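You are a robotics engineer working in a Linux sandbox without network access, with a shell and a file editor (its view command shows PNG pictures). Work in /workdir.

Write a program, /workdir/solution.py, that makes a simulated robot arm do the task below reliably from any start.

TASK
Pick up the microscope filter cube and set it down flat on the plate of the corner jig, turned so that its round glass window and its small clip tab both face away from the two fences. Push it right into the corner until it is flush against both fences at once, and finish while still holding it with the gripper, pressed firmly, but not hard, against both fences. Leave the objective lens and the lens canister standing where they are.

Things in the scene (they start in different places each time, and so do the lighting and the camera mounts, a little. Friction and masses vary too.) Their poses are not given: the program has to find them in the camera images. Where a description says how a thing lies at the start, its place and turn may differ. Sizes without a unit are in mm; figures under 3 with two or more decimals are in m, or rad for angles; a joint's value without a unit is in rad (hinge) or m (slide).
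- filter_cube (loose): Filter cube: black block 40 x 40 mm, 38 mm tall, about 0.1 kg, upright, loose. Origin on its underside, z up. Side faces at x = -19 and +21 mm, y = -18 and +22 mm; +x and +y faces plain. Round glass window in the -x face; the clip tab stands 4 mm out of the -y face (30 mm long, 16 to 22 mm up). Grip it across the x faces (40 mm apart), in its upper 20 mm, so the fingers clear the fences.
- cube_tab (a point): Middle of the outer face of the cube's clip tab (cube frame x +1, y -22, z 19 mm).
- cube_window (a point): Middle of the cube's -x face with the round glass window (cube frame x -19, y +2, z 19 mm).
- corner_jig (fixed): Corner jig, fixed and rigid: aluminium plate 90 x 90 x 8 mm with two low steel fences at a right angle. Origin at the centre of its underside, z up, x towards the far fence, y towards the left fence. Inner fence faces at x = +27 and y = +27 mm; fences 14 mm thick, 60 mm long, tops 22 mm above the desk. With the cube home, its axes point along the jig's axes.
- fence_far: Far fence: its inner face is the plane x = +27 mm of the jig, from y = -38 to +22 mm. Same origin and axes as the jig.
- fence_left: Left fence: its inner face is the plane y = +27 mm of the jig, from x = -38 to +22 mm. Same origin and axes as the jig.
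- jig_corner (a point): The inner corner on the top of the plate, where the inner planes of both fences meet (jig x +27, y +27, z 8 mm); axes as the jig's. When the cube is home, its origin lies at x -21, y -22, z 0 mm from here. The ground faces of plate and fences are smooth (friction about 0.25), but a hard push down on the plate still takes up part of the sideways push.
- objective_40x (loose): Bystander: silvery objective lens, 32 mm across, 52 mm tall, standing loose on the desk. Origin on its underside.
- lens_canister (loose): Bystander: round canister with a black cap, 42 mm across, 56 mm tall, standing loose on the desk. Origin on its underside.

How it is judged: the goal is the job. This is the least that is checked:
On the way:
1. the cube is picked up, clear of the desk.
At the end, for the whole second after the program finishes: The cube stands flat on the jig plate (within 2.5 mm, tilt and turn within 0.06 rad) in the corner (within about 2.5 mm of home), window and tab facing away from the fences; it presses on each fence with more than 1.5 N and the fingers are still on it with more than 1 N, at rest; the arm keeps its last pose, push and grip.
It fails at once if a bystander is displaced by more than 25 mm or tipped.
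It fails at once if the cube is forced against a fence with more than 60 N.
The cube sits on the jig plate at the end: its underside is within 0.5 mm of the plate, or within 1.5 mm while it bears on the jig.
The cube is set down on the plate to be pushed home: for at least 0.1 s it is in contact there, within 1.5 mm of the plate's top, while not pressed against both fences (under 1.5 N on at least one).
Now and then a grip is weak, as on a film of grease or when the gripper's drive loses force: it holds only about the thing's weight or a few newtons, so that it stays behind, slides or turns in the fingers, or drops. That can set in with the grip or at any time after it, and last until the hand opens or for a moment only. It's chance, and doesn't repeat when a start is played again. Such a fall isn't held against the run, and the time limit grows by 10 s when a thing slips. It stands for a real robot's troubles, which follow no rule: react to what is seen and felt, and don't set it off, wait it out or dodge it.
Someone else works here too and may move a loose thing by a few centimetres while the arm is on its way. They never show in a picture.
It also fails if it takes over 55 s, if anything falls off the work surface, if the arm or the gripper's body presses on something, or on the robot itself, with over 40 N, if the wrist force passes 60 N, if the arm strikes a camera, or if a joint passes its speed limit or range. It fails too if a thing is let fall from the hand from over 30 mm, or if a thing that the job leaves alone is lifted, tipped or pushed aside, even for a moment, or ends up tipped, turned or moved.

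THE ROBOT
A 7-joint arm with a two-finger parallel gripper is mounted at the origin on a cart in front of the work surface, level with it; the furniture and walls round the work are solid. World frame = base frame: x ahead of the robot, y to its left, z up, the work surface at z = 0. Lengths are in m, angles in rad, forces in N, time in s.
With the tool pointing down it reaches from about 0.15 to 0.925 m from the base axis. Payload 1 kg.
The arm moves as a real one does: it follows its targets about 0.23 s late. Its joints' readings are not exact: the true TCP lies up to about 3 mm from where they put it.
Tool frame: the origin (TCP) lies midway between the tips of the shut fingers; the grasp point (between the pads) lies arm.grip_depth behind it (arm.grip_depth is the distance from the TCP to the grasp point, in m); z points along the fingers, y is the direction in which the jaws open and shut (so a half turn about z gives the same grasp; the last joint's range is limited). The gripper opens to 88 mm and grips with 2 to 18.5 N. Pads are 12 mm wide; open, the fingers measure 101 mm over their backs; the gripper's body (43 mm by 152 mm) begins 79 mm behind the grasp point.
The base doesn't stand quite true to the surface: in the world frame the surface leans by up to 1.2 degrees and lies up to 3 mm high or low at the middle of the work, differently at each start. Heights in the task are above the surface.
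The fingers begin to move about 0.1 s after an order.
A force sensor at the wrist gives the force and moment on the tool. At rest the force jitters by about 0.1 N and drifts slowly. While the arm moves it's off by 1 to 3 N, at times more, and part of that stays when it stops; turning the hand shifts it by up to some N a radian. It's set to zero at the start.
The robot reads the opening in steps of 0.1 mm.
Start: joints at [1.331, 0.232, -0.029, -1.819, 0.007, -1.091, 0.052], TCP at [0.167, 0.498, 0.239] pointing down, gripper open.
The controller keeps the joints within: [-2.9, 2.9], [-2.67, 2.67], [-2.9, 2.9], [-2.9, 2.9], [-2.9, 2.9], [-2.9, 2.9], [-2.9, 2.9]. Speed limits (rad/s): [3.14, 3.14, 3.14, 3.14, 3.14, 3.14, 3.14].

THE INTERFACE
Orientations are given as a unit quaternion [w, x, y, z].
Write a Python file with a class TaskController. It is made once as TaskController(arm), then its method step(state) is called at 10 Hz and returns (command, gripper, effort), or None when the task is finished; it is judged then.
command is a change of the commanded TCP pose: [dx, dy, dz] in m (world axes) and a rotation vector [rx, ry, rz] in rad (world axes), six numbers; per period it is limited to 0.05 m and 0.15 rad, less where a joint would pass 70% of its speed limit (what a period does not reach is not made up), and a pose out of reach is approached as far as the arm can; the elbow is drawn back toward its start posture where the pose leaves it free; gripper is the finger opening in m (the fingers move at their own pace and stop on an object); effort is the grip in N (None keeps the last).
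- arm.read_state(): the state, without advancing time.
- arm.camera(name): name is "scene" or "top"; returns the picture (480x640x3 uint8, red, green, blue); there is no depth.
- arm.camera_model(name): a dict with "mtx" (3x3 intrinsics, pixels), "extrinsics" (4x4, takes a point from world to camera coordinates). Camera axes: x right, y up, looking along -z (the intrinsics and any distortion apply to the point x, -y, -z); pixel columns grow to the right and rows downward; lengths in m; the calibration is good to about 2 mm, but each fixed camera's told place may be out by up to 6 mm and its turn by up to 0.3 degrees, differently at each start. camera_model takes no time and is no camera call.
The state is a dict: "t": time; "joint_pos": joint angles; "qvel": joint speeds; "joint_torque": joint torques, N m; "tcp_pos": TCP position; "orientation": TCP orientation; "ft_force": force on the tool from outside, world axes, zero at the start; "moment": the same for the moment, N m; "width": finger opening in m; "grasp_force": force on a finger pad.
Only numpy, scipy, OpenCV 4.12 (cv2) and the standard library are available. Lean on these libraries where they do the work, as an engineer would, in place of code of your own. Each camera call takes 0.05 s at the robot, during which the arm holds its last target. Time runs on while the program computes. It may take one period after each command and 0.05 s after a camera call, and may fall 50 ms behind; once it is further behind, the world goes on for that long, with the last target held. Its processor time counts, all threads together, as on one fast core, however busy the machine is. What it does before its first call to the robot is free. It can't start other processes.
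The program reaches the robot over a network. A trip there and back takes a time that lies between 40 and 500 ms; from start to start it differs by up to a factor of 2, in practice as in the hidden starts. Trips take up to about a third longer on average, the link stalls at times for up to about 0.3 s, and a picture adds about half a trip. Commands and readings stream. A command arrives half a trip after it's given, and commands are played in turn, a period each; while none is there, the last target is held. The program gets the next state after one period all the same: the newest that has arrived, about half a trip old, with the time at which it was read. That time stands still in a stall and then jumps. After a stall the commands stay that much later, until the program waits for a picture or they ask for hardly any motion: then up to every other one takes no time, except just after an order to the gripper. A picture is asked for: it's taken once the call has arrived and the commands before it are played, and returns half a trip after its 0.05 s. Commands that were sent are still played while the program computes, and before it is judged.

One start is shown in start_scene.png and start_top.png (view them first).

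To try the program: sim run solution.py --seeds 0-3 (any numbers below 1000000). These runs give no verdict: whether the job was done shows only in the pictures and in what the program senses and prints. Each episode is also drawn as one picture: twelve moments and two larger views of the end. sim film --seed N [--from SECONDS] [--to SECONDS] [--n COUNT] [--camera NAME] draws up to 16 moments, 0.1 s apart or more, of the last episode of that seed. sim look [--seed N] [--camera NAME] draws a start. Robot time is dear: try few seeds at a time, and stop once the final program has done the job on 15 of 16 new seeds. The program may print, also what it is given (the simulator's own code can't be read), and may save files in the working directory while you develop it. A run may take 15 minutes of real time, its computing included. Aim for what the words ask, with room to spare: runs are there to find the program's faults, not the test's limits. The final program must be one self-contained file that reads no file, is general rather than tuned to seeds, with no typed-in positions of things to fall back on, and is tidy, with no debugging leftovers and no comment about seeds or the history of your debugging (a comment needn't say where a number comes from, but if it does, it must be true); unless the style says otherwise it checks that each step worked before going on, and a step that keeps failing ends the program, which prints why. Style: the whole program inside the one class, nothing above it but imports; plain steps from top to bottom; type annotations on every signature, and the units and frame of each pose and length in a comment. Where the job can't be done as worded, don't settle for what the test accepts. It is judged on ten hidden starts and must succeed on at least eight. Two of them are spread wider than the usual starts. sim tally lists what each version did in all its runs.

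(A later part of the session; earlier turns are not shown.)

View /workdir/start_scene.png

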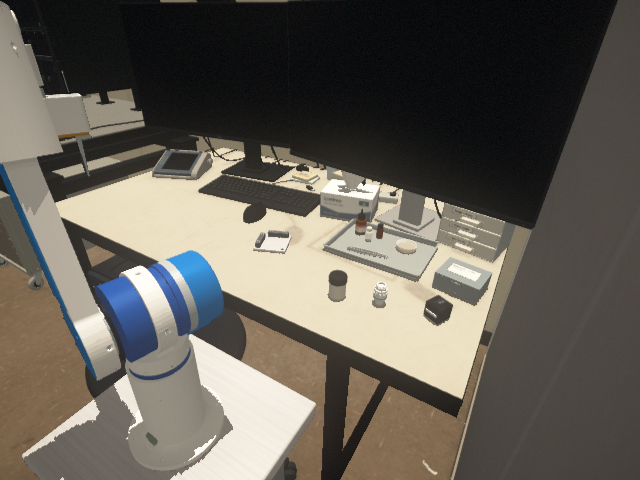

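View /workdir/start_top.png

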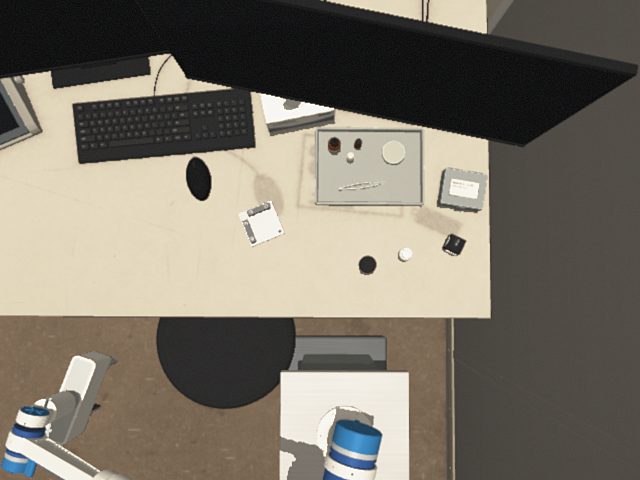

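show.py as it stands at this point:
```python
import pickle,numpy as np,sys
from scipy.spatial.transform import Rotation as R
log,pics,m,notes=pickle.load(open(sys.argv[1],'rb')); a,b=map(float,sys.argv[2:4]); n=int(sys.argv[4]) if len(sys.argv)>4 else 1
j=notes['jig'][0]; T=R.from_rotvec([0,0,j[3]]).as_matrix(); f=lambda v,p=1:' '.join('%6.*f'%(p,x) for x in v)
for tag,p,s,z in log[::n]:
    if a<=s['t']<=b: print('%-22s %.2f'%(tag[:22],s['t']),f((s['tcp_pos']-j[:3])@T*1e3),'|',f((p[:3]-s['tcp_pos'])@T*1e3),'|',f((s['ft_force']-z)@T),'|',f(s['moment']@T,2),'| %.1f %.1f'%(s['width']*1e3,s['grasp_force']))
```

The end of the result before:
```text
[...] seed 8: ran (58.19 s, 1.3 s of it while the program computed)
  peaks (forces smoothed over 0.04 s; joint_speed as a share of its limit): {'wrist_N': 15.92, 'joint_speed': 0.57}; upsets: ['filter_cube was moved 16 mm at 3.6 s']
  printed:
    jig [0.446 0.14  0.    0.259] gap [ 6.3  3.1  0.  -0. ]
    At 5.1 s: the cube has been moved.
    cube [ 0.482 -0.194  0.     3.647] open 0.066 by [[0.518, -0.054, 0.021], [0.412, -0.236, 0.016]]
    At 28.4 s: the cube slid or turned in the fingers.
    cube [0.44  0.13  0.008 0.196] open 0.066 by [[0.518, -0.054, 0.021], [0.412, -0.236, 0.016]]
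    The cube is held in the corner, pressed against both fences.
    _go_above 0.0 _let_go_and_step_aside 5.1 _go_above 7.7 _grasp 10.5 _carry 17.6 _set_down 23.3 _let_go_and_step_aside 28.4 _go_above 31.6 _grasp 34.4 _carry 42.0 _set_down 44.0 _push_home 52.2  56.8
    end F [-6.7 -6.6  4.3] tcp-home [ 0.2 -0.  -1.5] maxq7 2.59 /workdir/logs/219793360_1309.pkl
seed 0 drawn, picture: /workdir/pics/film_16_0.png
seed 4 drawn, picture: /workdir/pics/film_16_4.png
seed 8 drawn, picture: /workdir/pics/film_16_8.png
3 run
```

```bash
cd /workdir; python3 show.py logs/219793360_1309.pkl 23 29; echo;  python3 show.py logs/219793360_1309.pkl 34 57 2
```

```bash
cd /workdir; python3 show.py logs/219792776_1305.pkl 19 34 
```

View /workdir/pics/film_16_8.png

```text
_carry/_settle         23.00   -8.0   -8.1   65.7 |   -0.0    0.1  -11.7 |    0.7    3.8   -1.6 |   0.00  -0.01   0.02 | 39.9 18.5
_carry/_settle         23.09   -8.2   -8.1   59.6 |    0.2    0.1   -5.6 |    0.3    3.7   -1.2 |   0.01  -0.01   0.00 | 39.9 18.5
_carry/_settle         23.19   -8.1   -8.1   56.3 |    0.1    0.1   -2.3 |    0.5    3.6   -1.0 |   0.01  -0.01  -0.00 | 39.9 18.5
_set_down/_feel_down   23.30   -7.9   -8.1   54.8 |   -0.1    0.1   -0.8 |    0.4    3.6   -1.0 |   0.01  -0.00   0.01 | 39.9 18.5
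_set_down/_feel_down   23.39   -8.1   -8.1   53.8 |    0.1    0.1    0.2 |    0.5    3.5   -1.0 |  -0.00   0.00   0.00 | 39.9 18.5
_set_down/_feel_down   23.49   -8.1   -8.1   53.5 |    0.1    0.1    0.5 |    0.5    3.6   -1.1 |   0.01   0.02   0.01 | 39.9 18.5
_set_down/_feel_down   23.60   -8.0   -8.0   53.7 |   -0.0    0.0    0.3 |    0.4    3.7   -1.2 |  -0.00  -0.01   0.01 | 39.9 18.5
_set_down/_feel_down   23.69   -7.9   -8.0   53.9 |   -0.1   -0.0   -1.0 |   -0.0    0.1   -0.0 |  -0.00  -0.00   0.01 | 39.9 18.5
_set_down/_feel_down   23.80   -7.9   -8.0   54.0 |   -0.1   -0.0   -2.2 |   -0.1   -0.0    0.2 |  -0.01   0.00   0.01 | 39.9 18.5
_set_down/_feel_down   23.89   -7.9   -8.0   54.0 |   -0.1   -0.0   -3.3 |   -0.2   -0.1    0.1 |   0.01   0.00   0.01 | 39.9 18.5
_set_down/_feel_down   23.99   -7.9   -8.0   54.0 |   -0.1   -0.0   -3.5 |   -0.2   -0.2    0.2 |  -0.00  -0.00  -0.00 | 39.9 18.5
_set_down/_feel_down   24.09   -7.8   -8.0   53.5 |   -0.2   -0.0   -3.5 |    0.0   -0.1    0.2 |  -0.01  -0.01   0.00 | 39.9 18.5
_set_down/_feel_down   24.19   -7.9   -8.0   52.7 |   -0.1   -0.0   -3.5 |   -0.1   -0.0    0.1 |   0.01  -0.02   0.02 | 39.9 18.5
_set_down/_feel_down   24.30   -7.9   -8.0   51.7 |   -0.1   -0.0   -3.5 |    0.0   -0.2    0.2 |   0.01   0.02   0.01 | 39.9 18.5
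_set_down/_feel_down   24.40   -7.9   -8.0   50.9 |   -0.1   -0.0   -3.5 |   -0.0    0.1    0.1 |  -0.01  -0.00  -0.00 | 39.9 18.5
_set_down/_feel_down   24.49   -7.9   -8.0   50.4 |   -0.1   -0.0   -3.5 |   -0.1    0.0    0.2 |   0.00   0.00  -0.01 | 39.9 18.5
_set_down/_feel_down   24.59   -7.9   -8.0   49.9 |   -0.1   -0.0   -3.5 |   -0.1   -0.1    0.1 |   0.01  -0.00   0.00 | 39.9 18.5
_set_down/_feel_down   24.70   -7.9   -8.0   49.1 |   -0.1   -0.0   -3.5 |   -0.0   -0.1   -0.0 |  -0.00  -0.01   0.01 | 39.9 18.5
_set_down/_feel_down   24.79   -7.8   -8.0   48.4 |   -0.2   -0.0   -3.5 |   -0.2   -0.1    0.1 |   0.02  -0.00   0.01 | 39.9 18.5
_set_down/_feel_down   24.90   -7.8   -8.0   47.7 |   -0.2   -0.0   -3.5 |    0.1   -0.2    0.3 |  -0.00   0.02   0.02 | 39.9 18.5
_set_down/_feel_down   25.00   -7.8   -8.0   47.1 |   -0.2   -0.0   -3.5 |    0.3    0.1    0.3 |  -0.00  -0.00   0.01 | 39.9 18.5
_set_down/_feel_down   25.09   -7.8   -8.0   46.5 |   -0.2   -0.0   -3.5 |    0.2   -0.0    0.1 |  -0.01   0.01  -0.00 | 39.9 18.5
_set_down/_feel_down   25.19   -7.7   -7.9   45.9 |   -0.3   -0.1   -3.5 |    0.1   -0.0    0.3 |  -0.00   0.01   0.00 | 39.9 18.5
_set_down/_feel_down   25.29   -7.7   -7.9   45.4 |   -0.3   -0.1   -3.5 |    0.1   -0.1    0.2 |   0.01  -0.01   0.01 | 39.9 18.5
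_set_down/_feel_down   25.40   -7.6   -7.9   44.8 |   -0.4   -0.1   -3.5 |   -0.1   -0.1    0.2 |   0.02  -0.01  -0.01 | 39.9 18.5
_set_down/_feel_down   25.50   -7.7   -7.9   44.0 |   -0.3   -0.1   -3.5 |    0.3    0.3    0.0 |  -0.02  -0.00  -0.01 | 39.9 18.5
_set_down/_feel_down   25.59   -7.8   -8.0   43.3 |   -0.2   -0.0   -3.5 |    0.0   -0.2    0.0 |  -0.00   0.02  -0.00 | 39.9 18.5
_set_down/_feel_down   25.69   -7.8   -8.0   42.6 |   -0.2   -0.0   -3.5 |   -0.0   -0.1    0.2 |   0.01  -0.01   0.00 | 39.9 18.5
_set_down/_feel_down   25.80   -7.9   -8.0   41.9 |   -0.1   -0.0   -3.5 |    0.1   -0.0    0.0 |   0.02  -0.01  -0.00 | 39.9 18.5
_set_down/_feel_down   25.90   -7.9   -8.0   41.2 |   -0.1   -0.0   -3.5 |   -0.1    0.0    0.1 |   0.02   0.01  -0.00 | 39.9 18.5
_set_down/_feel_down   26.00   -7.9   -8.0   40.5 |   -0.1   -0.0   -3.5 |   -0.0   -0.0    0.3 |   0.00  -0.01   0.01 | 39.9 18.5
_set_down/_feel_down   26.06   -7.9   -8.0   40.1 |   -0.1   -0.0   -3.5 |   -0.1   -0.1    0.5 |  -0.00  -0.00  -0.00 | 39.9 18.5
_set_down/_feel_down   26.06   -7.9   -8.0   40.1 |   -0.1   -0.0   -3.5 |   -0.1   -0.1    0.5 |  -0.00  -0.00  -0.00 | 39.9 18.5
_set_down/_feel_down   26.30   -7.9   -8.0   38.3 |   -0.1   -0.0   -2.9 |    0.1   -0.1    0.1 |   0.00  -0.00   0.00 | 39.9 18.5
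_set_down/_feel_down   26.40   -7.9   -8.0   37.7 |   -0.1   -0.0   -3.3 |    0.2   -0.1    0.2 |   0.02  -0.00  -0.01 | 39.9 18.5
_set_down/_feel_down   26.49   -7.9   -8.0   37.1 |   -0.1   -0.0   -3.5 |    0.4    0.2    0.0 |  -0.00  -0.00   0.03 | 39.9 18.5
_set_down/_feel_down   26.60   -7.9   -8.0   36.7 |   -0.1   -0.0   -3.5 |    0.3   -0.1   -0.2 |  -0.01   0.01  -0.00 | 39.9 18.5
_set_down/_feel_down   26.69   -7.8   -8.0   36.2 |   -0.2   -0.0   -3.5 |    0.2   -0.0    0.1 |   0.02  -0.01   0.01 | 39.9 18.5
_set_down/_feel_down   26.80   -7.9   -8.0   35.3 |   -0.1   -0.0   -3.5 |   -0.1    0.3    0.1 |   0.00  -0.01   0.03 | 39.9 18.5
_set_down/_feel_down   26.89   -7.9   -8.0   34.5 |   -0.1   -0.0   -3.5 |    0.0    0.1    0.2 |   0.02   0.00  -0.00 | 39.9 18.5
_set_down/_feel_down   26.99   -7.9   -8.0   33.8 |   -0.1   -0.0   -3.5 |   -0.2   -0.1    0.1 |   0.01  -0.00   0.00 | 39.9 18.5
_set_down/_feel_down   27.09   -7.9   -8.0   33.2 |   -0.1   -0.0   -3.5 |   -0.1   -0.3    0.2 |   0.01   0.02  -0.01 | 39.9 18.5
_set_down/_feel_down   27.19   -7.9   -8.0   32.5 |   -0.1   -0.0   -3.5 |   -0.1   -0.1    0.2 |   0.03  -0.00  -0.01 | 39.9 18.5
_set_down/_feel_down   27.30   -7.9   -8.0   31.7 |   -0.1   -0.0   -3.5 |    0.2    0.1   -0.2 |   0.01  -0.01  -0.00 | 39.9 18.5
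_set_down/_feel_down   27.40   -7.9   -8.0   31.0 |   -0.1   -0.0   -3.5 |    0.1   -0.1    0.3 |   0.00   0.00  -0.01 | 39.9 18.5
_set_down/_feel_down   27.50   -7.9   -8.0   30.3 |   -0.1   -0.0   -3.5 |    0.1   -0.0    0.1 |   0.01   0.01   0.01 | 39.9 18.5
_set_down/_feel_down   27.60   -7.9   -8.0   29.7 |   -0.1   -0.0   -3.5 |   -0.0   -0.2    0.1 |  -0.02   0.01  -0.00 | 39.9 18.5
_set_down/_feel_down   27.70   -7.9   -8.0   28.9 |   -0.1   -0.0   -3.5 |   -0.1   -0.0    0.2 |   0.01   0.01   0.00 | 39.9 18.5
_set_down/_feel_down   27.80   -7.9   -8.0   28.2 |   -0.1   -0.0   -3.5 |    0.1    0.1    0.2 |   0.00  -0.00  -0.01 | 39.9 18.5
_set_down/_feel_down   27.90   -7.9   -8.0   27.5 |   -0.1   -0.0   -3.5 |   -0.0   -0.1    0.2 |   0.02  -0.00  -0.00 | 39.9 18.5
_set_down/_feel_down   28.00   -7.7   -7.9   27.0 |   -0.3   -0.1   -1.0 |   -0.7    0.1    3.3 |   0.05   0.17  -0.02 | 39.9 18.5
_set_down/_press       28.10   -7.6   -8.0   26.5 |   -0.5   -0.0   -0.5 |   -0.9   -0.2    3.8 |   0.04   0.21  -0.00 | 39.9 18.5
_set_down/_press       28.19   -7.6   -8.1   25.8 |   -0.6    0.0    0.1 |   -0.6   -0.2    3.8 |   0.02   0.20   0.01 | 39.9 18.5
_set_down/_press       28.30   -7.6   -8.1   25.1 |   -0.7    0.0    0.8 |   -0.7   -0.1    5.4 |   0.03   0.23  -0.00 | 40.0 6.0
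_let_go_and_step_aside 28.39   -7.6   -8.1   25.0 |    0.0    0.0    0.0 |   -1.2    0.4    7.1 |   0.04   0.35   0.00 | 40.0 6.0
_let_go_and_step_aside 28.49   -7.6   -8.1   25.0 |    0.0   -0.0    0.1 |   -0.2   -0.2    1.6 |  -0.01   0.00   0.01 | 40.0 6.0
_let_go_and_step_aside 28.59   -7.7   -8.0   24.8 |    0.1   -0.1    0.2 |    0.6   -0.1    1.7 |  -0.00  -0.06   0.02 | 40.0 8.4
_let_go_and_step_aside 28.69   -8.3   -8.0   24.8 |    0.7   -0.1    0.2 |    0.1    0.1    0.8 |   0.01  -0.02  -0.00 | 40.0 8.4
_let_go_and_step_aside 28.79   -8.4   -8.0   24.8 |    0.7   -0.1    0.2 |    0.1    0.1    1.7 |   0.03   0.00   0.01 | 40.0 8.4
_let_go_and_step_aside 28.90   -8.3   -8.0   24.8 |    0.7   -0.1    0.3 |   -0.3    0.1    1.9 |   0.05   0.08   0.01 | 40.0 8.4
_let_go_and_step_aside 29.00   -8.2   -8.1   24.8 |    0.6   -0.0    0.2 |   -0.2    0.2    0.9 |   0.02   0.06   0.00 | 40.0 8.4

_go_above/_settle      34.13   -8.6   -7.7   66.9 |   -0.0   -0.0   -8.9 |    0.2   -0.5    1.4 |   0.01   0.01   0.01 | 0.5 0.0
_go_above/_settle      34.33   -8.6   -7.6   59.7 |   -0.0   -0.0   -1.7 |    0.4   -0.0    1.1 |   0.00  -0.01   0.02 | 0.5 0.0
_grasp/_feel_down      34.66   -8.4   -7.6   58.3 |   -0.2   -0.1   -0.3 |    0.2   -0.0    1.2 |   0.02  -0.00  -0.01 | 0.5 0.0
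_grasp/_feel_down      34.85   -8.5   -7.7   58.1 |   -0.2   -0.0   -0.1 |    0.2    0.0    1.3 |   0.02   0.00   0.01 | 0.5 0.0
_grasp/_feel_down      35.06   -8.6   -7.7   57.8 |   -0.1   -0.0   -2.0 |   -0.1   -0.2    0.0 |   0.01  -0.01   0.01 | 0.5 0.0
_grasp/_feel_down      35.25   -8.4   -7.7   57.4 |   -0.2   -0.0   -3.5 |   -0.1   -0.1    0.1 |   0.00   0.01   0.02 | 0.5 0.0
_grasp/_feel_down      35.46   -8.5   -7.7   55.6 |   -0.2   -0.0   -3.5 |   -0.5   -0.1    0.1 |   0.03  -0.01   0.02 | 0.5 0.0
_grasp/_feel_down      35.65   -8.5   -7.7   53.8 |   -0.1   -0.0   -3.5 |   -0.2   -0.4   -0.1 |   0.01   0.00  -0.01 | 0.5 0.0
_grasp/_feel_down      35.86   -8.5   -7.7   51.8 |   -0.1   -0.0   -3.5 |   -0.0   -0.1    0.0 |  -0.00  -0.00   0.02 | 0.5 0.0
_grasp/_feel_down      36.05   -8.5   -7.7   50.0 |   -0.1   -0.0   -3.5 |   -0.2   -0.2    0.0 |  -0.00   0.01   0.01 | 0.5 0.0
_grasp/_feel_down      36.26   -8.5   -7.7   48.0 |   -0.1   -0.0   -3.5 |   -0.2   -0.0    0.0 |  -0.00   0.01   0.01 | 0.5 0.0
_grasp/_feel_down      36.45   -8.5   -7.7   46.2 |   -0.1   -0.0   -3.5 |   -0.2    0.0   -0.1 |   0.01  -0.01   0.01 | 0.5 0.0
_grasp/_feel_down      36.66   -8.5   -7.7   44.9 |   -0.2   -0.0   -1.0 |   -2.6    0.2    8.5 |   0.11   0.45   0.03 | 0.5 4.2
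_grasp/_move           36.85   -7.7   -7.8   44.8 |   -0.9    0.1    4.1 |   -3.7    0.6   15.3 |   0.15   0.67   0.01 | 0.5 7.6
_grasp/_wait_for       37.06   -7.8   -7.8   45.1 |   -0.8    0.1    3.8 |    0.5   -0.4    0.5 |  -0.02  -0.08   0.00 | 0.5 0.1
_grasp/_open/_wait_for 37.26   -9.2   -7.7   47.1 |    0.6    0.0    1.8 |   -0.1   -0.2    0.3 |  -0.01   0.01  -0.01 | 0.5 0.0
_grasp/_open/_wait_for 37.45   -9.2   -7.7   48.3 |    0.6    0.1    0.7 |   -0.0   -0.3   -0.2 |   0.01   0.01   0.01 | 4.5 0.0
_grasp/_open/_wait_for 37.66   -9.0   -7.7   48.6 |    0.4    0.0    0.3 |   -0.1   -0.3   -0.2 |   0.01   0.01  -0.00 | 40.7 0.0
_grasp/_feel_down      37.86   -8.9   -7.7   48.8 |    0.3    0.0    0.2 |   -0.3   -0.4   -0.2 |  -0.00  -0.00   0.02 | 65.2 0.0
_grasp/_feel_down      38.05   -8.8   -7.7   48.8 |    0.2    0.0    0.1 |   -0.2   -0.1   -0.3 |   0.02  -0.00   0.00 | 65.9 0.0
_grasp/_feel_down      38.26   -8.7   -7.7   48.9 |    0.0   -0.0   -1.1 |   -0.1   -0.1   -0.0 |  -0.00  -0.01   0.01 | 66.0 0.0
_grasp/_feel_down      38.46   -8.6   -7.7   48.9 |   -0.0   -0.0   -3.3 |   -0.0    0.1    0.1 |   0.00  -0.00  -0.00 | 66.0 0.0
_grasp/_feel_down      38.66   -7.6   -7.6   48.5 |   -1.0   -0.1   -3.5 |    0.4    0.1    0.6 |   0.02  -0.00   0.01 | 66.0 0.0
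_grasp/_feel_down      38.86   -7.3   -7.5   46.6 |   -1.3   -0.2   -3.5 |    0.5   -0.1    0.3 |   0.00  -0.00   0.02 | 66.0 0.0
_grasp/_feel_down      39.05   -8.1   -7.6   44.9 |   -0.6   -0.1   -3.5 |    0.1    0.0    0.5 |   0.00  -0.01   0.01 | 66.0 0.0
_grasp/_feel_down      39.26   -8.4   -7.7   42.9 |   -0.2   -0.0   -3.5 |    0.1   -0.1    0.2 |  -0.00  -0.00   0.02 | 66.0 0.0
_grasp/_feel_down      39.46   -8.5   -7.7   41.0 |   -0.2   -0.0   -3.5 |    0.4   -0.2    0.1 |   0.01  -0.01  -0.02 | 66.0 0.0
_grasp/_feel_down      39.66   -8.5   -7.7   39.1 |   -0.1   -0.0   -3.5 |    0.0   -0.3    0.3 |   0.01  -0.00   0.01 | 66.0 0.0
_grasp/_feel_down      39.80   -8.5   -7.7   37.8 |   -0.1   -0.0   -3.5 |   -0.0   -0.1    0.3 |   0.00   0.00   0.00 | 66.0 0.0
_grasp/_feel_down      40.06   -8.5   -7.7   35.4 |   -0.1   -0.0   -2.2 |    0.4   -0.3    0.2 |  -0.01   0.00  -0.00 | 66.0 0.0
_grasp/_feel_down      40.26   -8.5   -7.7   34.6 |   -0.1   -0.0   -3.5 |    0.4   -0.3    0.3 |   0.01   0.01   0.00 | 66.0 0.0
_grasp/_feel_down      40.46   -8.5   -7.7   33.5 |   -0.2   -0.0   -3.5 |    0.1   -0.1    0.2 |   0.01   0.01  -0.02 | 66.0 0.0
_grasp/_feel_down      40.65   -8.5   -7.7   31.8 |   -0.1   -0.0   -3.5 |    0.2   -0.1    0.4 |  -0.01  -0.01   0.00 | 66.0 0.0
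_grasp/_feel_down      40.85   -8.5   -7.7   30.5 |   -0.1   -0.0   -3.5 |    0.3   -0.4    0.3 |   0.00   0.01   0.00 | 66.0 0.0
_grasp/_feel_down      41.06   -8.5   -7.7   28.8 |   -0.1   -0.0   -1.9 |    0.1    0.1    0.4 |   0.01   0.00  -0.00 | 66.0 0.0
_grasp/_wait_for       41.25   -8.5   -7.7   27.5 |   -0.1   -0.0   -0.6 |    0.2    0.2    0.0 |  -0.01  -0.01   0.01 | 66.0 0.0
_grasp/_wait_for       41.46   -8.5   -7.7   27.0 |   -0.1   -0.0   -0.1 |    0.2    0.0   -0.0 |   0.00   0.00   0.01 | 66.0 0.0
_grasp/_wait_for       41.66   -8.5   -7.6   27.0 |   -0.2   -0.0   -0.1 |   -0.4   -0.1    0.6 |  -0.04  -0.10   0.00 | 42.7 0.8
_grasp/_hold           41.86   -8.4   -7.6   27.0 |   -0.3   -0.0   -0.1 |    0.4    0.2    1.3 |   0.03   0.01  -0.01 | 40.1 18.3
_carry/_move           42.06   -8.4   -7.6   27.0 |   -0.3   -0.1   10.6 |    0.2    0.2    1.5 |   0.01   0.06   0.01 | 40.1 18.3
_carry/_move           42.25   -8.4   -7.6   27.0 |   -0.2   -0.0   36.5 |    1.1    0.1    1.1 |   0.03  -0.07   0.01 | 40.1 18.3
_carry/_move           42.46  -11.1   -7.8   33.9 |    2.5    0.1   55.4 |    0.6   -0.2   -0.9 |  -0.00   0.02   0.00 | 40.1 18.3
_carry/_move           42.65   -9.0   -7.5   55.6 |    0.4   -0.2   44.4 |    0.4   -0.1   -0.9 |   0.02  -0.01   0.02 | 40.1 18.3
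_carry/_move           42.85   -8.2   -7.5   80.9 |    0.2   -0.5   16.1 |    0.3   -0.0   -0.8 |  -0.00   0.01   0.00 | 40.1 18.3
_carry/_move           43.05   -8.1   -7.8   95.8 |    0.1   -0.2  -18.8 |    0.6    0.6   -1.1 |   0.02   0.00  -0.02 | 40.1 18.3
_carry/_move           43.26   -7.1   -7.9   97.2 |   -0.9   -0.1  -40.2 |    0.2   -0.0   -0.4 |   0.02   0.01   0.00 | 40.1 18.3
_carry/_settle         43.45   -6.8   -7.9   83.3 |   -1.2   -0.1  -29.3 |    0.1   -0.5   -1.1 |   0.02  -0.00   0.01 | 40.1 18.3
_carry/_settle         43.66   -8.1   -8.1   63.0 |    0.1    0.1   -9.0 |   -0.1    0.0   -0.8 |  -0.00   0.01  -0.01 | 40.1 18.3
_carry/_settle         43.85   -8.0   -8.1   55.8 |   -0.0    0.1   -1.8 |    0.0   -0.0   -0.8 |   0.01   0.00   0.00 | 40.1 18.3
_set_down/_feel_down   44.06   -7.7   -8.0   54.5 |   -0.3   -0.0   -0.5 |    0.2    0.0   -0.7 |   0.01  -0.01  -0.01 | 40.1 18.3
_set_down/_feel_down   44.26   -7.8   -7.9   54.2 |   -0.2   -0.1   -0.2 |    0.2   -0.0   -0.6 |   0.01   0.00   0.01 | 40.1 18.3
_set_down/_feel_down   44.46   -7.8   -7.9   54.0 |   -0.2   -0.1   -2.2 |   -0.1    0.2   -0.3 |  -0.00   0.01   0.00 | 40.1 18.3
_set_down/_feel_down   44.65   -7.7   -7.9   53.9 |   -0.3   -0.1   -3.5 |    0.2    0.1   -0.1 |   0.00  -0.01   0.00 | 40.1 18.3
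_set_down/_feel_down   44.86   -7.8   -7.7   52.2 |   -0.2   -0.3   -3.5 |   -0.1    0.2   -0.0 |  -0.01  -0.01   0.00 | 40.1 18.3
_set_down/_feel_down   45.06   -7.9   -7.9   50.7 |   -0.1   -0.1   -3.5 |   -0.0   -0.1    0.3 |   0.02  -0.01  -0.00 | 40.1 18.3
_set_down/_feel_down   45.25   -7.9   -7.9   49.3 |   -0.1   -0.1   -3.5 |   -0.1   -0.1    0.1 |   0.01   0.01   0.01 | 40.1 18.3
_set_down/_feel_down   45.45   -7.9   -7.9   47.7 |   -0.1   -0.1   -3.5 |   -0.2    0.1   -0.1 |   0.01   0.01   0.01 | 40.1 18.3
_set_down/_feel_down   45.66   -7.9   -8.0   46.2 |   -0.1   -0.0   -3.5 |    0.1    0.2   -0.2 |   0.00   0.01  -0.00 | 40.1 18.3
_set_down/_feel_down   45.85   -7.9   -7.9   44.7 |   -0.1   -0.1   -3.5 |   -0.2   -0.2   -0.0 |  -0.01  -0.01   0.00 | 40.1 18.3
_set_down/_feel_down   46.05   -7.9   -7.9   43.2 |   -0.1   -0.1   -3.5 |    0.2   -0.0    0.1 |   0.01  -0.01  -0.00 | 40.1 18.3
_set_down/_feel_down   46.26   -7.9   -7.9   41.7 |   -0.1   -0.1   -3.5 |    0.3   -0.1   -0.1 |  -0.00   0.01  -0.00 | 40.1 18.3
_set_down/_feel_down   46.45   -7.9   -7.9   40.2 |   -0.1   -0.1   -3.5 |    0.3   -0.3   -0.2 |   0.00   0.00  -0.02 | 40.1 18.3
_set_down/_feel_down   46.66   -7.9   -7.9   38.7 |   -0.1   -0.1   -3.5 |    0.3    0.1    0.0 |   0.02  -0.01   0.02 | 40.1 18.3
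_set_down/_feel_down   46.86   -7.9   -7.9   37.2 |   -0.1   -0.1   -3.5 |   -0.1   -0.0    0.0 |   0.01  -0.02  -0.02 | 40.1 18.3
_set_down/_feel_down   47.06   -7.9   -7.9   35.6 |   -0.1   -0.1   -3.5 |   -0.0   -0.0   -0.0 |   0.02  -0.00  -0.00 | 40.1 18.3
_set_down/_feel_down   47.26   -7.9   -7.9   34.1 |   -0.1   -0.1   -3.5 |    0.1   -0.3   -0.3 |   0.01  -0.03   0.01 | 40.1 18.3
_set_down/_feel_down   47.45   -7.9   -7.9   32.7 |   -0.1   -0.1   -3.5 |    0.0   -0.2   -0.1 |   0.01   0.01   0.02 | 40.1 18.3
_set_down/_feel_down   47.66   -7.9   -8.1   31.1 |   -0.1    0.1   -3.5 |    0.3    0.2   -0.1 |   0.01  -0.01  -0.02 | 40.1 18.3
_set_down/_feel_down   47.86   -7.9   -8.3   29.7 |   -0.1    0.3   -3.5 |    0.2    0.2   -0.2 |   0.03  -0.02   0.00 | 40.1 18.3
_set_down/_feel_down   48.06   -7.9   -8.4   28.1 |   -0.1    0.4   -3.5 |   -0.2   -0.1   -0.1 |   0.02   0.02   0.00 | 40.1 18.3
_set_down/_feel_down   48.26   -7.9   -8.2   27.0 |   -0.1    0.2   -1.0 |   -1.1    0.1    6.4 |   0.03   0.25   0.00 | 40.1 18.3
_set_down/_press       48.46   -7.5   -8.2   26.9 |   -0.4    0.3   -0.5 |   -3.6    0.1   16.7 |   0.06   0.82  -0.00 | 40.1 18.3
_set_down/_press       48.66   -7.0   -8.2   26.7 |   -0.8    0.3    0.2 |   -2.2    0.0   12.8 |   0.03   0.47   0.02 | 40.3 6.0
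_set_down/_press       48.86   -7.0   -8.2   26.7 |   -0.5    0.2    0.4 |   -0.7   -0.4    9.4 |  -0.02   0.20   0.01 | 40.3 6.0
_set_down/_press       49.05   -7.1   -8.2   26.7 |   -0.4    0.1    0.6 |    0.1   -0.5    6.4 |  -0.07   0.03   0.04 | 40.3 6.0
_set_down/_press       49.25   -7.7   -8.1   26.6 |   -0.1    0.0    0.4 |    0.2   -0.0    0.3 |   0.02  -0.01  -0.00 | 40.0 6.0
_set_down/_press       49.46   -8.0   -8.1   26.6 |   -0.1    0.1    0.1 |    0.0    0.1    0.4 |   0.00  -0.02   0.02 | 40.0 6.0
_set_down/_press       49.66   -8.0   -8.1   26.6 |   -0.4    0.1   -0.3 |    0.1    0.1    0.4 |  -0.01  -0.03   0.01 | 40.0 6.0
_set_down/_press       49.85   -8.0   -8.1   26.6 |   -0.7    0.0   -0.6 |   -0.2   -0.1    0.7 |  -0.02   0.07   0.01 | 40.0 6.0
_set_down/_press       50.05   -7.6   -7.9   26.6 |   -1.4   -0.3   -0.9 |   -0.2   -0.5    2.2 |  -0.04   0.10   0.01 | 40.0 6.0
_set_down/_press       50.26   -7.6   -7.8   26.6 |   -1.5   -0.4   -1.0 |   -0.1   -0.2    3.7 |  -0.06   0.08   0.02 | 40.0 6.0
_set_down/_press       50.46   -7.6   -7.8   26.6 |   -1.4   -0.4   -0.9 |    0.0    0.0    6.9 |   0.01   0.11   0.01 | 40.0 6.0
_set_down/_press       50.65   -7.7   -7.8   26.6 |   -1.2   -0.4   -0.7 |    0.1   -0.0    7.2 |   0.04   0.16   0.03 | 40.0 6.0
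_set_down/_press       50.86   -7.7   -7.8   26.6 |   -1.0   -0.4   -0.6 |   -0.0   -0.0    7.2 |   0.04   0.12   0.01 | 40.0 6.0
_set_down/_press       51.06   -7.7   -7.8   26.6 |   -0.9   -0.3   -0.4 |    0.2    0.2    7.0 |   0.04   0.13   0.01 | 40.0 6.0
_set_down/_press       51.25   -7.6   -7.8   26.6 |   -0.7   -0.3   -0.3 |   -0.1    0.2    6.9 |   0.05   0.11   0.02 | 40.0 6.0
_set_down/_press       51.45   -7.7   -7.8   26.6 |   -0.5   -0.3   -0.1 |    0.5    0.1    6.5 |   0.03   0.03  -0.02 | 40.0 6.0
_set_down/_press       51.66   -7.7   -7.8   26.6 |   -0.3   -0.2    0.0 |    0.8    0.1    6.3 |   0.01  -0.02   0.00 | 40.0 6.0
_set_down/_press       51.86   -7.7   -7.8   26.6 |   -0.0   -0.2    0.1 |    1.3   -0.0    4.2 |   0.00  -0.15   0.00 | 40.0 6.0
_set_down/_wait_for    52.06   -8.3   -7.8   26.6 |    0.5   -0.2    0.1 |    0.9   -0.1    2.7 |   0.02  -0.10   0.00 | 40.0 6.0
_push_home             52.26   -8.5   -7.8   26.6 |    2.2    1.2   -0.0 |    0.5   -0.3    1.2 |  -0.01  -0.04  -0.01 | 39.9 18.5
_push_home             52.46   -8.5   -7.8   26.6 |    3.6    2.6   -0.3 |    0.2   -0.0    0.0 |   0.02   0.02   0.02 | 39.9 18.5
_push_home             52.66   -6.9   -7.2   26.6 |    3.4    3.3   -0.5 |   -0.2   -0.1    0.3 |  -0.00   0.03  -0.01 | 39.9 18.5
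_push_home             52.86   -5.2   -6.0   26.6 |    3.1    3.6   -0.6 |   -0.0   -0.2    1.7 |  -0.04   0.11   0.00 | 39.9 18.5
_push_home             53.06   -3.7   -4.9   26.5 |    2.9    3.8   -0.6 |   -0.5   -0.6    4.0 |  -0.06   0.20   0.01 | 39.9 18.5
_push_home             53.26   -2.2   -3.8   26.5 |    2.8    4.1   -0.5 |   -0.9   -0.9    5.6 |  -0.12   0.31   0.03 | 39.9 18.5
_push_home             53.46   -0.7   -2.6   26.5 |    2.8    4.4   -0.4 |   -0.8   -1.0    6.4 |  -0.11   0.34   0.02 | 39.9 18.5
_push_home             53.66    0.8   -1.2   26.5 |    2.7    4.3   -0.3 |   -0.9   -0.9    5.8 |  -0.13   0.29   0.02 | 39.9 18.5
_push_home             53.85    2.1    0.5   26.5 |    2.8    4.1   -0.1 |   -1.0   -1.3    6.1 |  -0.16   0.26   0.01 | 39.9 18.5
_push_home             54.06    3.4    2.3   26.4 |    2.8    3.7   -0.0 |   -0.8   -1.1    5.9 |  -0.15   0.26   0.01 | 39.9 18.5
_push_home             54.26    4.7    3.9   26.4 |    3.0    3.4    0.1 |   -0.7   -1.2    5.8 |  -0.18   0.28   0.02 | 39.9 18.5
_push_home             54.45    5.9    5.5   26.4 |    3.2    3.3    0.2 |   -0.7   -0.8    5.3 |  -0.16   0.27   0.03 | 39.9 18.5
_push_home             54.65    7.0    6.8   26.4 |    3.5    3.4    0.3 |   -1.4   -1.8    5.6 |  -0.30   0.35   0.05 | 39.9 18.5
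_push_home             54.86    7.0    6.9   26.3 |    4.8    4.0    0.6 |   -3.1   -4.5    7.8 |  -0.78   0.73   0.12 | 39.9 18.5
_push_home/_press      55.05    7.1    6.9   26.3 |    5.9    4.0    1.0 |   -5.1   -6.5   10.0 |  -1.09   1.00   0.20 | 39.9 18.5
_push_home/_press      55.25    7.1    6.9   26.3 |    6.4    4.1    1.5 |   -7.1   -6.9   12.1 |  -1.17   1.23   0.24 | 39.9 18.5
_push_home/_press      55.46    7.1    6.9   26.3 |    6.6    4.2    1.9 |   -8.3   -6.7   11.8 |  -1.14   1.38   0.27 | 39.9 18.5
_push_home/_press      55.66    7.2    6.9   26.4 |    6.8    4.2    2.2 |   -8.1   -6.7    9.7 |  -1.13   1.38   0.28 | 39.9 18.5
_push_home/_press      55.86    7.2    6.9   26.4 |    6.8    4.3    2.3 |   -7.6   -6.4    7.7 |  -1.12   1.30   0.28 | 39.9 18.5
_push_home/_press      56.06    7.2    6.9   26.5 |    6.9    4.4    2.3 |   -7.4   -6.4    6.3 |  -1.10   1.26   0.29 | 39.9 18.5
_push_home/_press      56.25    7.2    6.9   26.5 |    6.9    4.6    2.4 |   -6.8   -6.2    5.2 |  -1.06   1.22   0.28 | 39.9 18.5
_push_home/_press      56.45    7.2    7.0   26.5 |    6.9    4.7    2.4 |   -6.9   -6.5    4.8 |  -1.12   1.20   0.29 | 39.9 18.5
_push_home/_press      56.65    7.2    7.0   26.5 |    6.9    4.8    2.3 |   -6.6   -6.6    4.4 |  -1.16   1.16   0.30 | 39.9 18.5
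```

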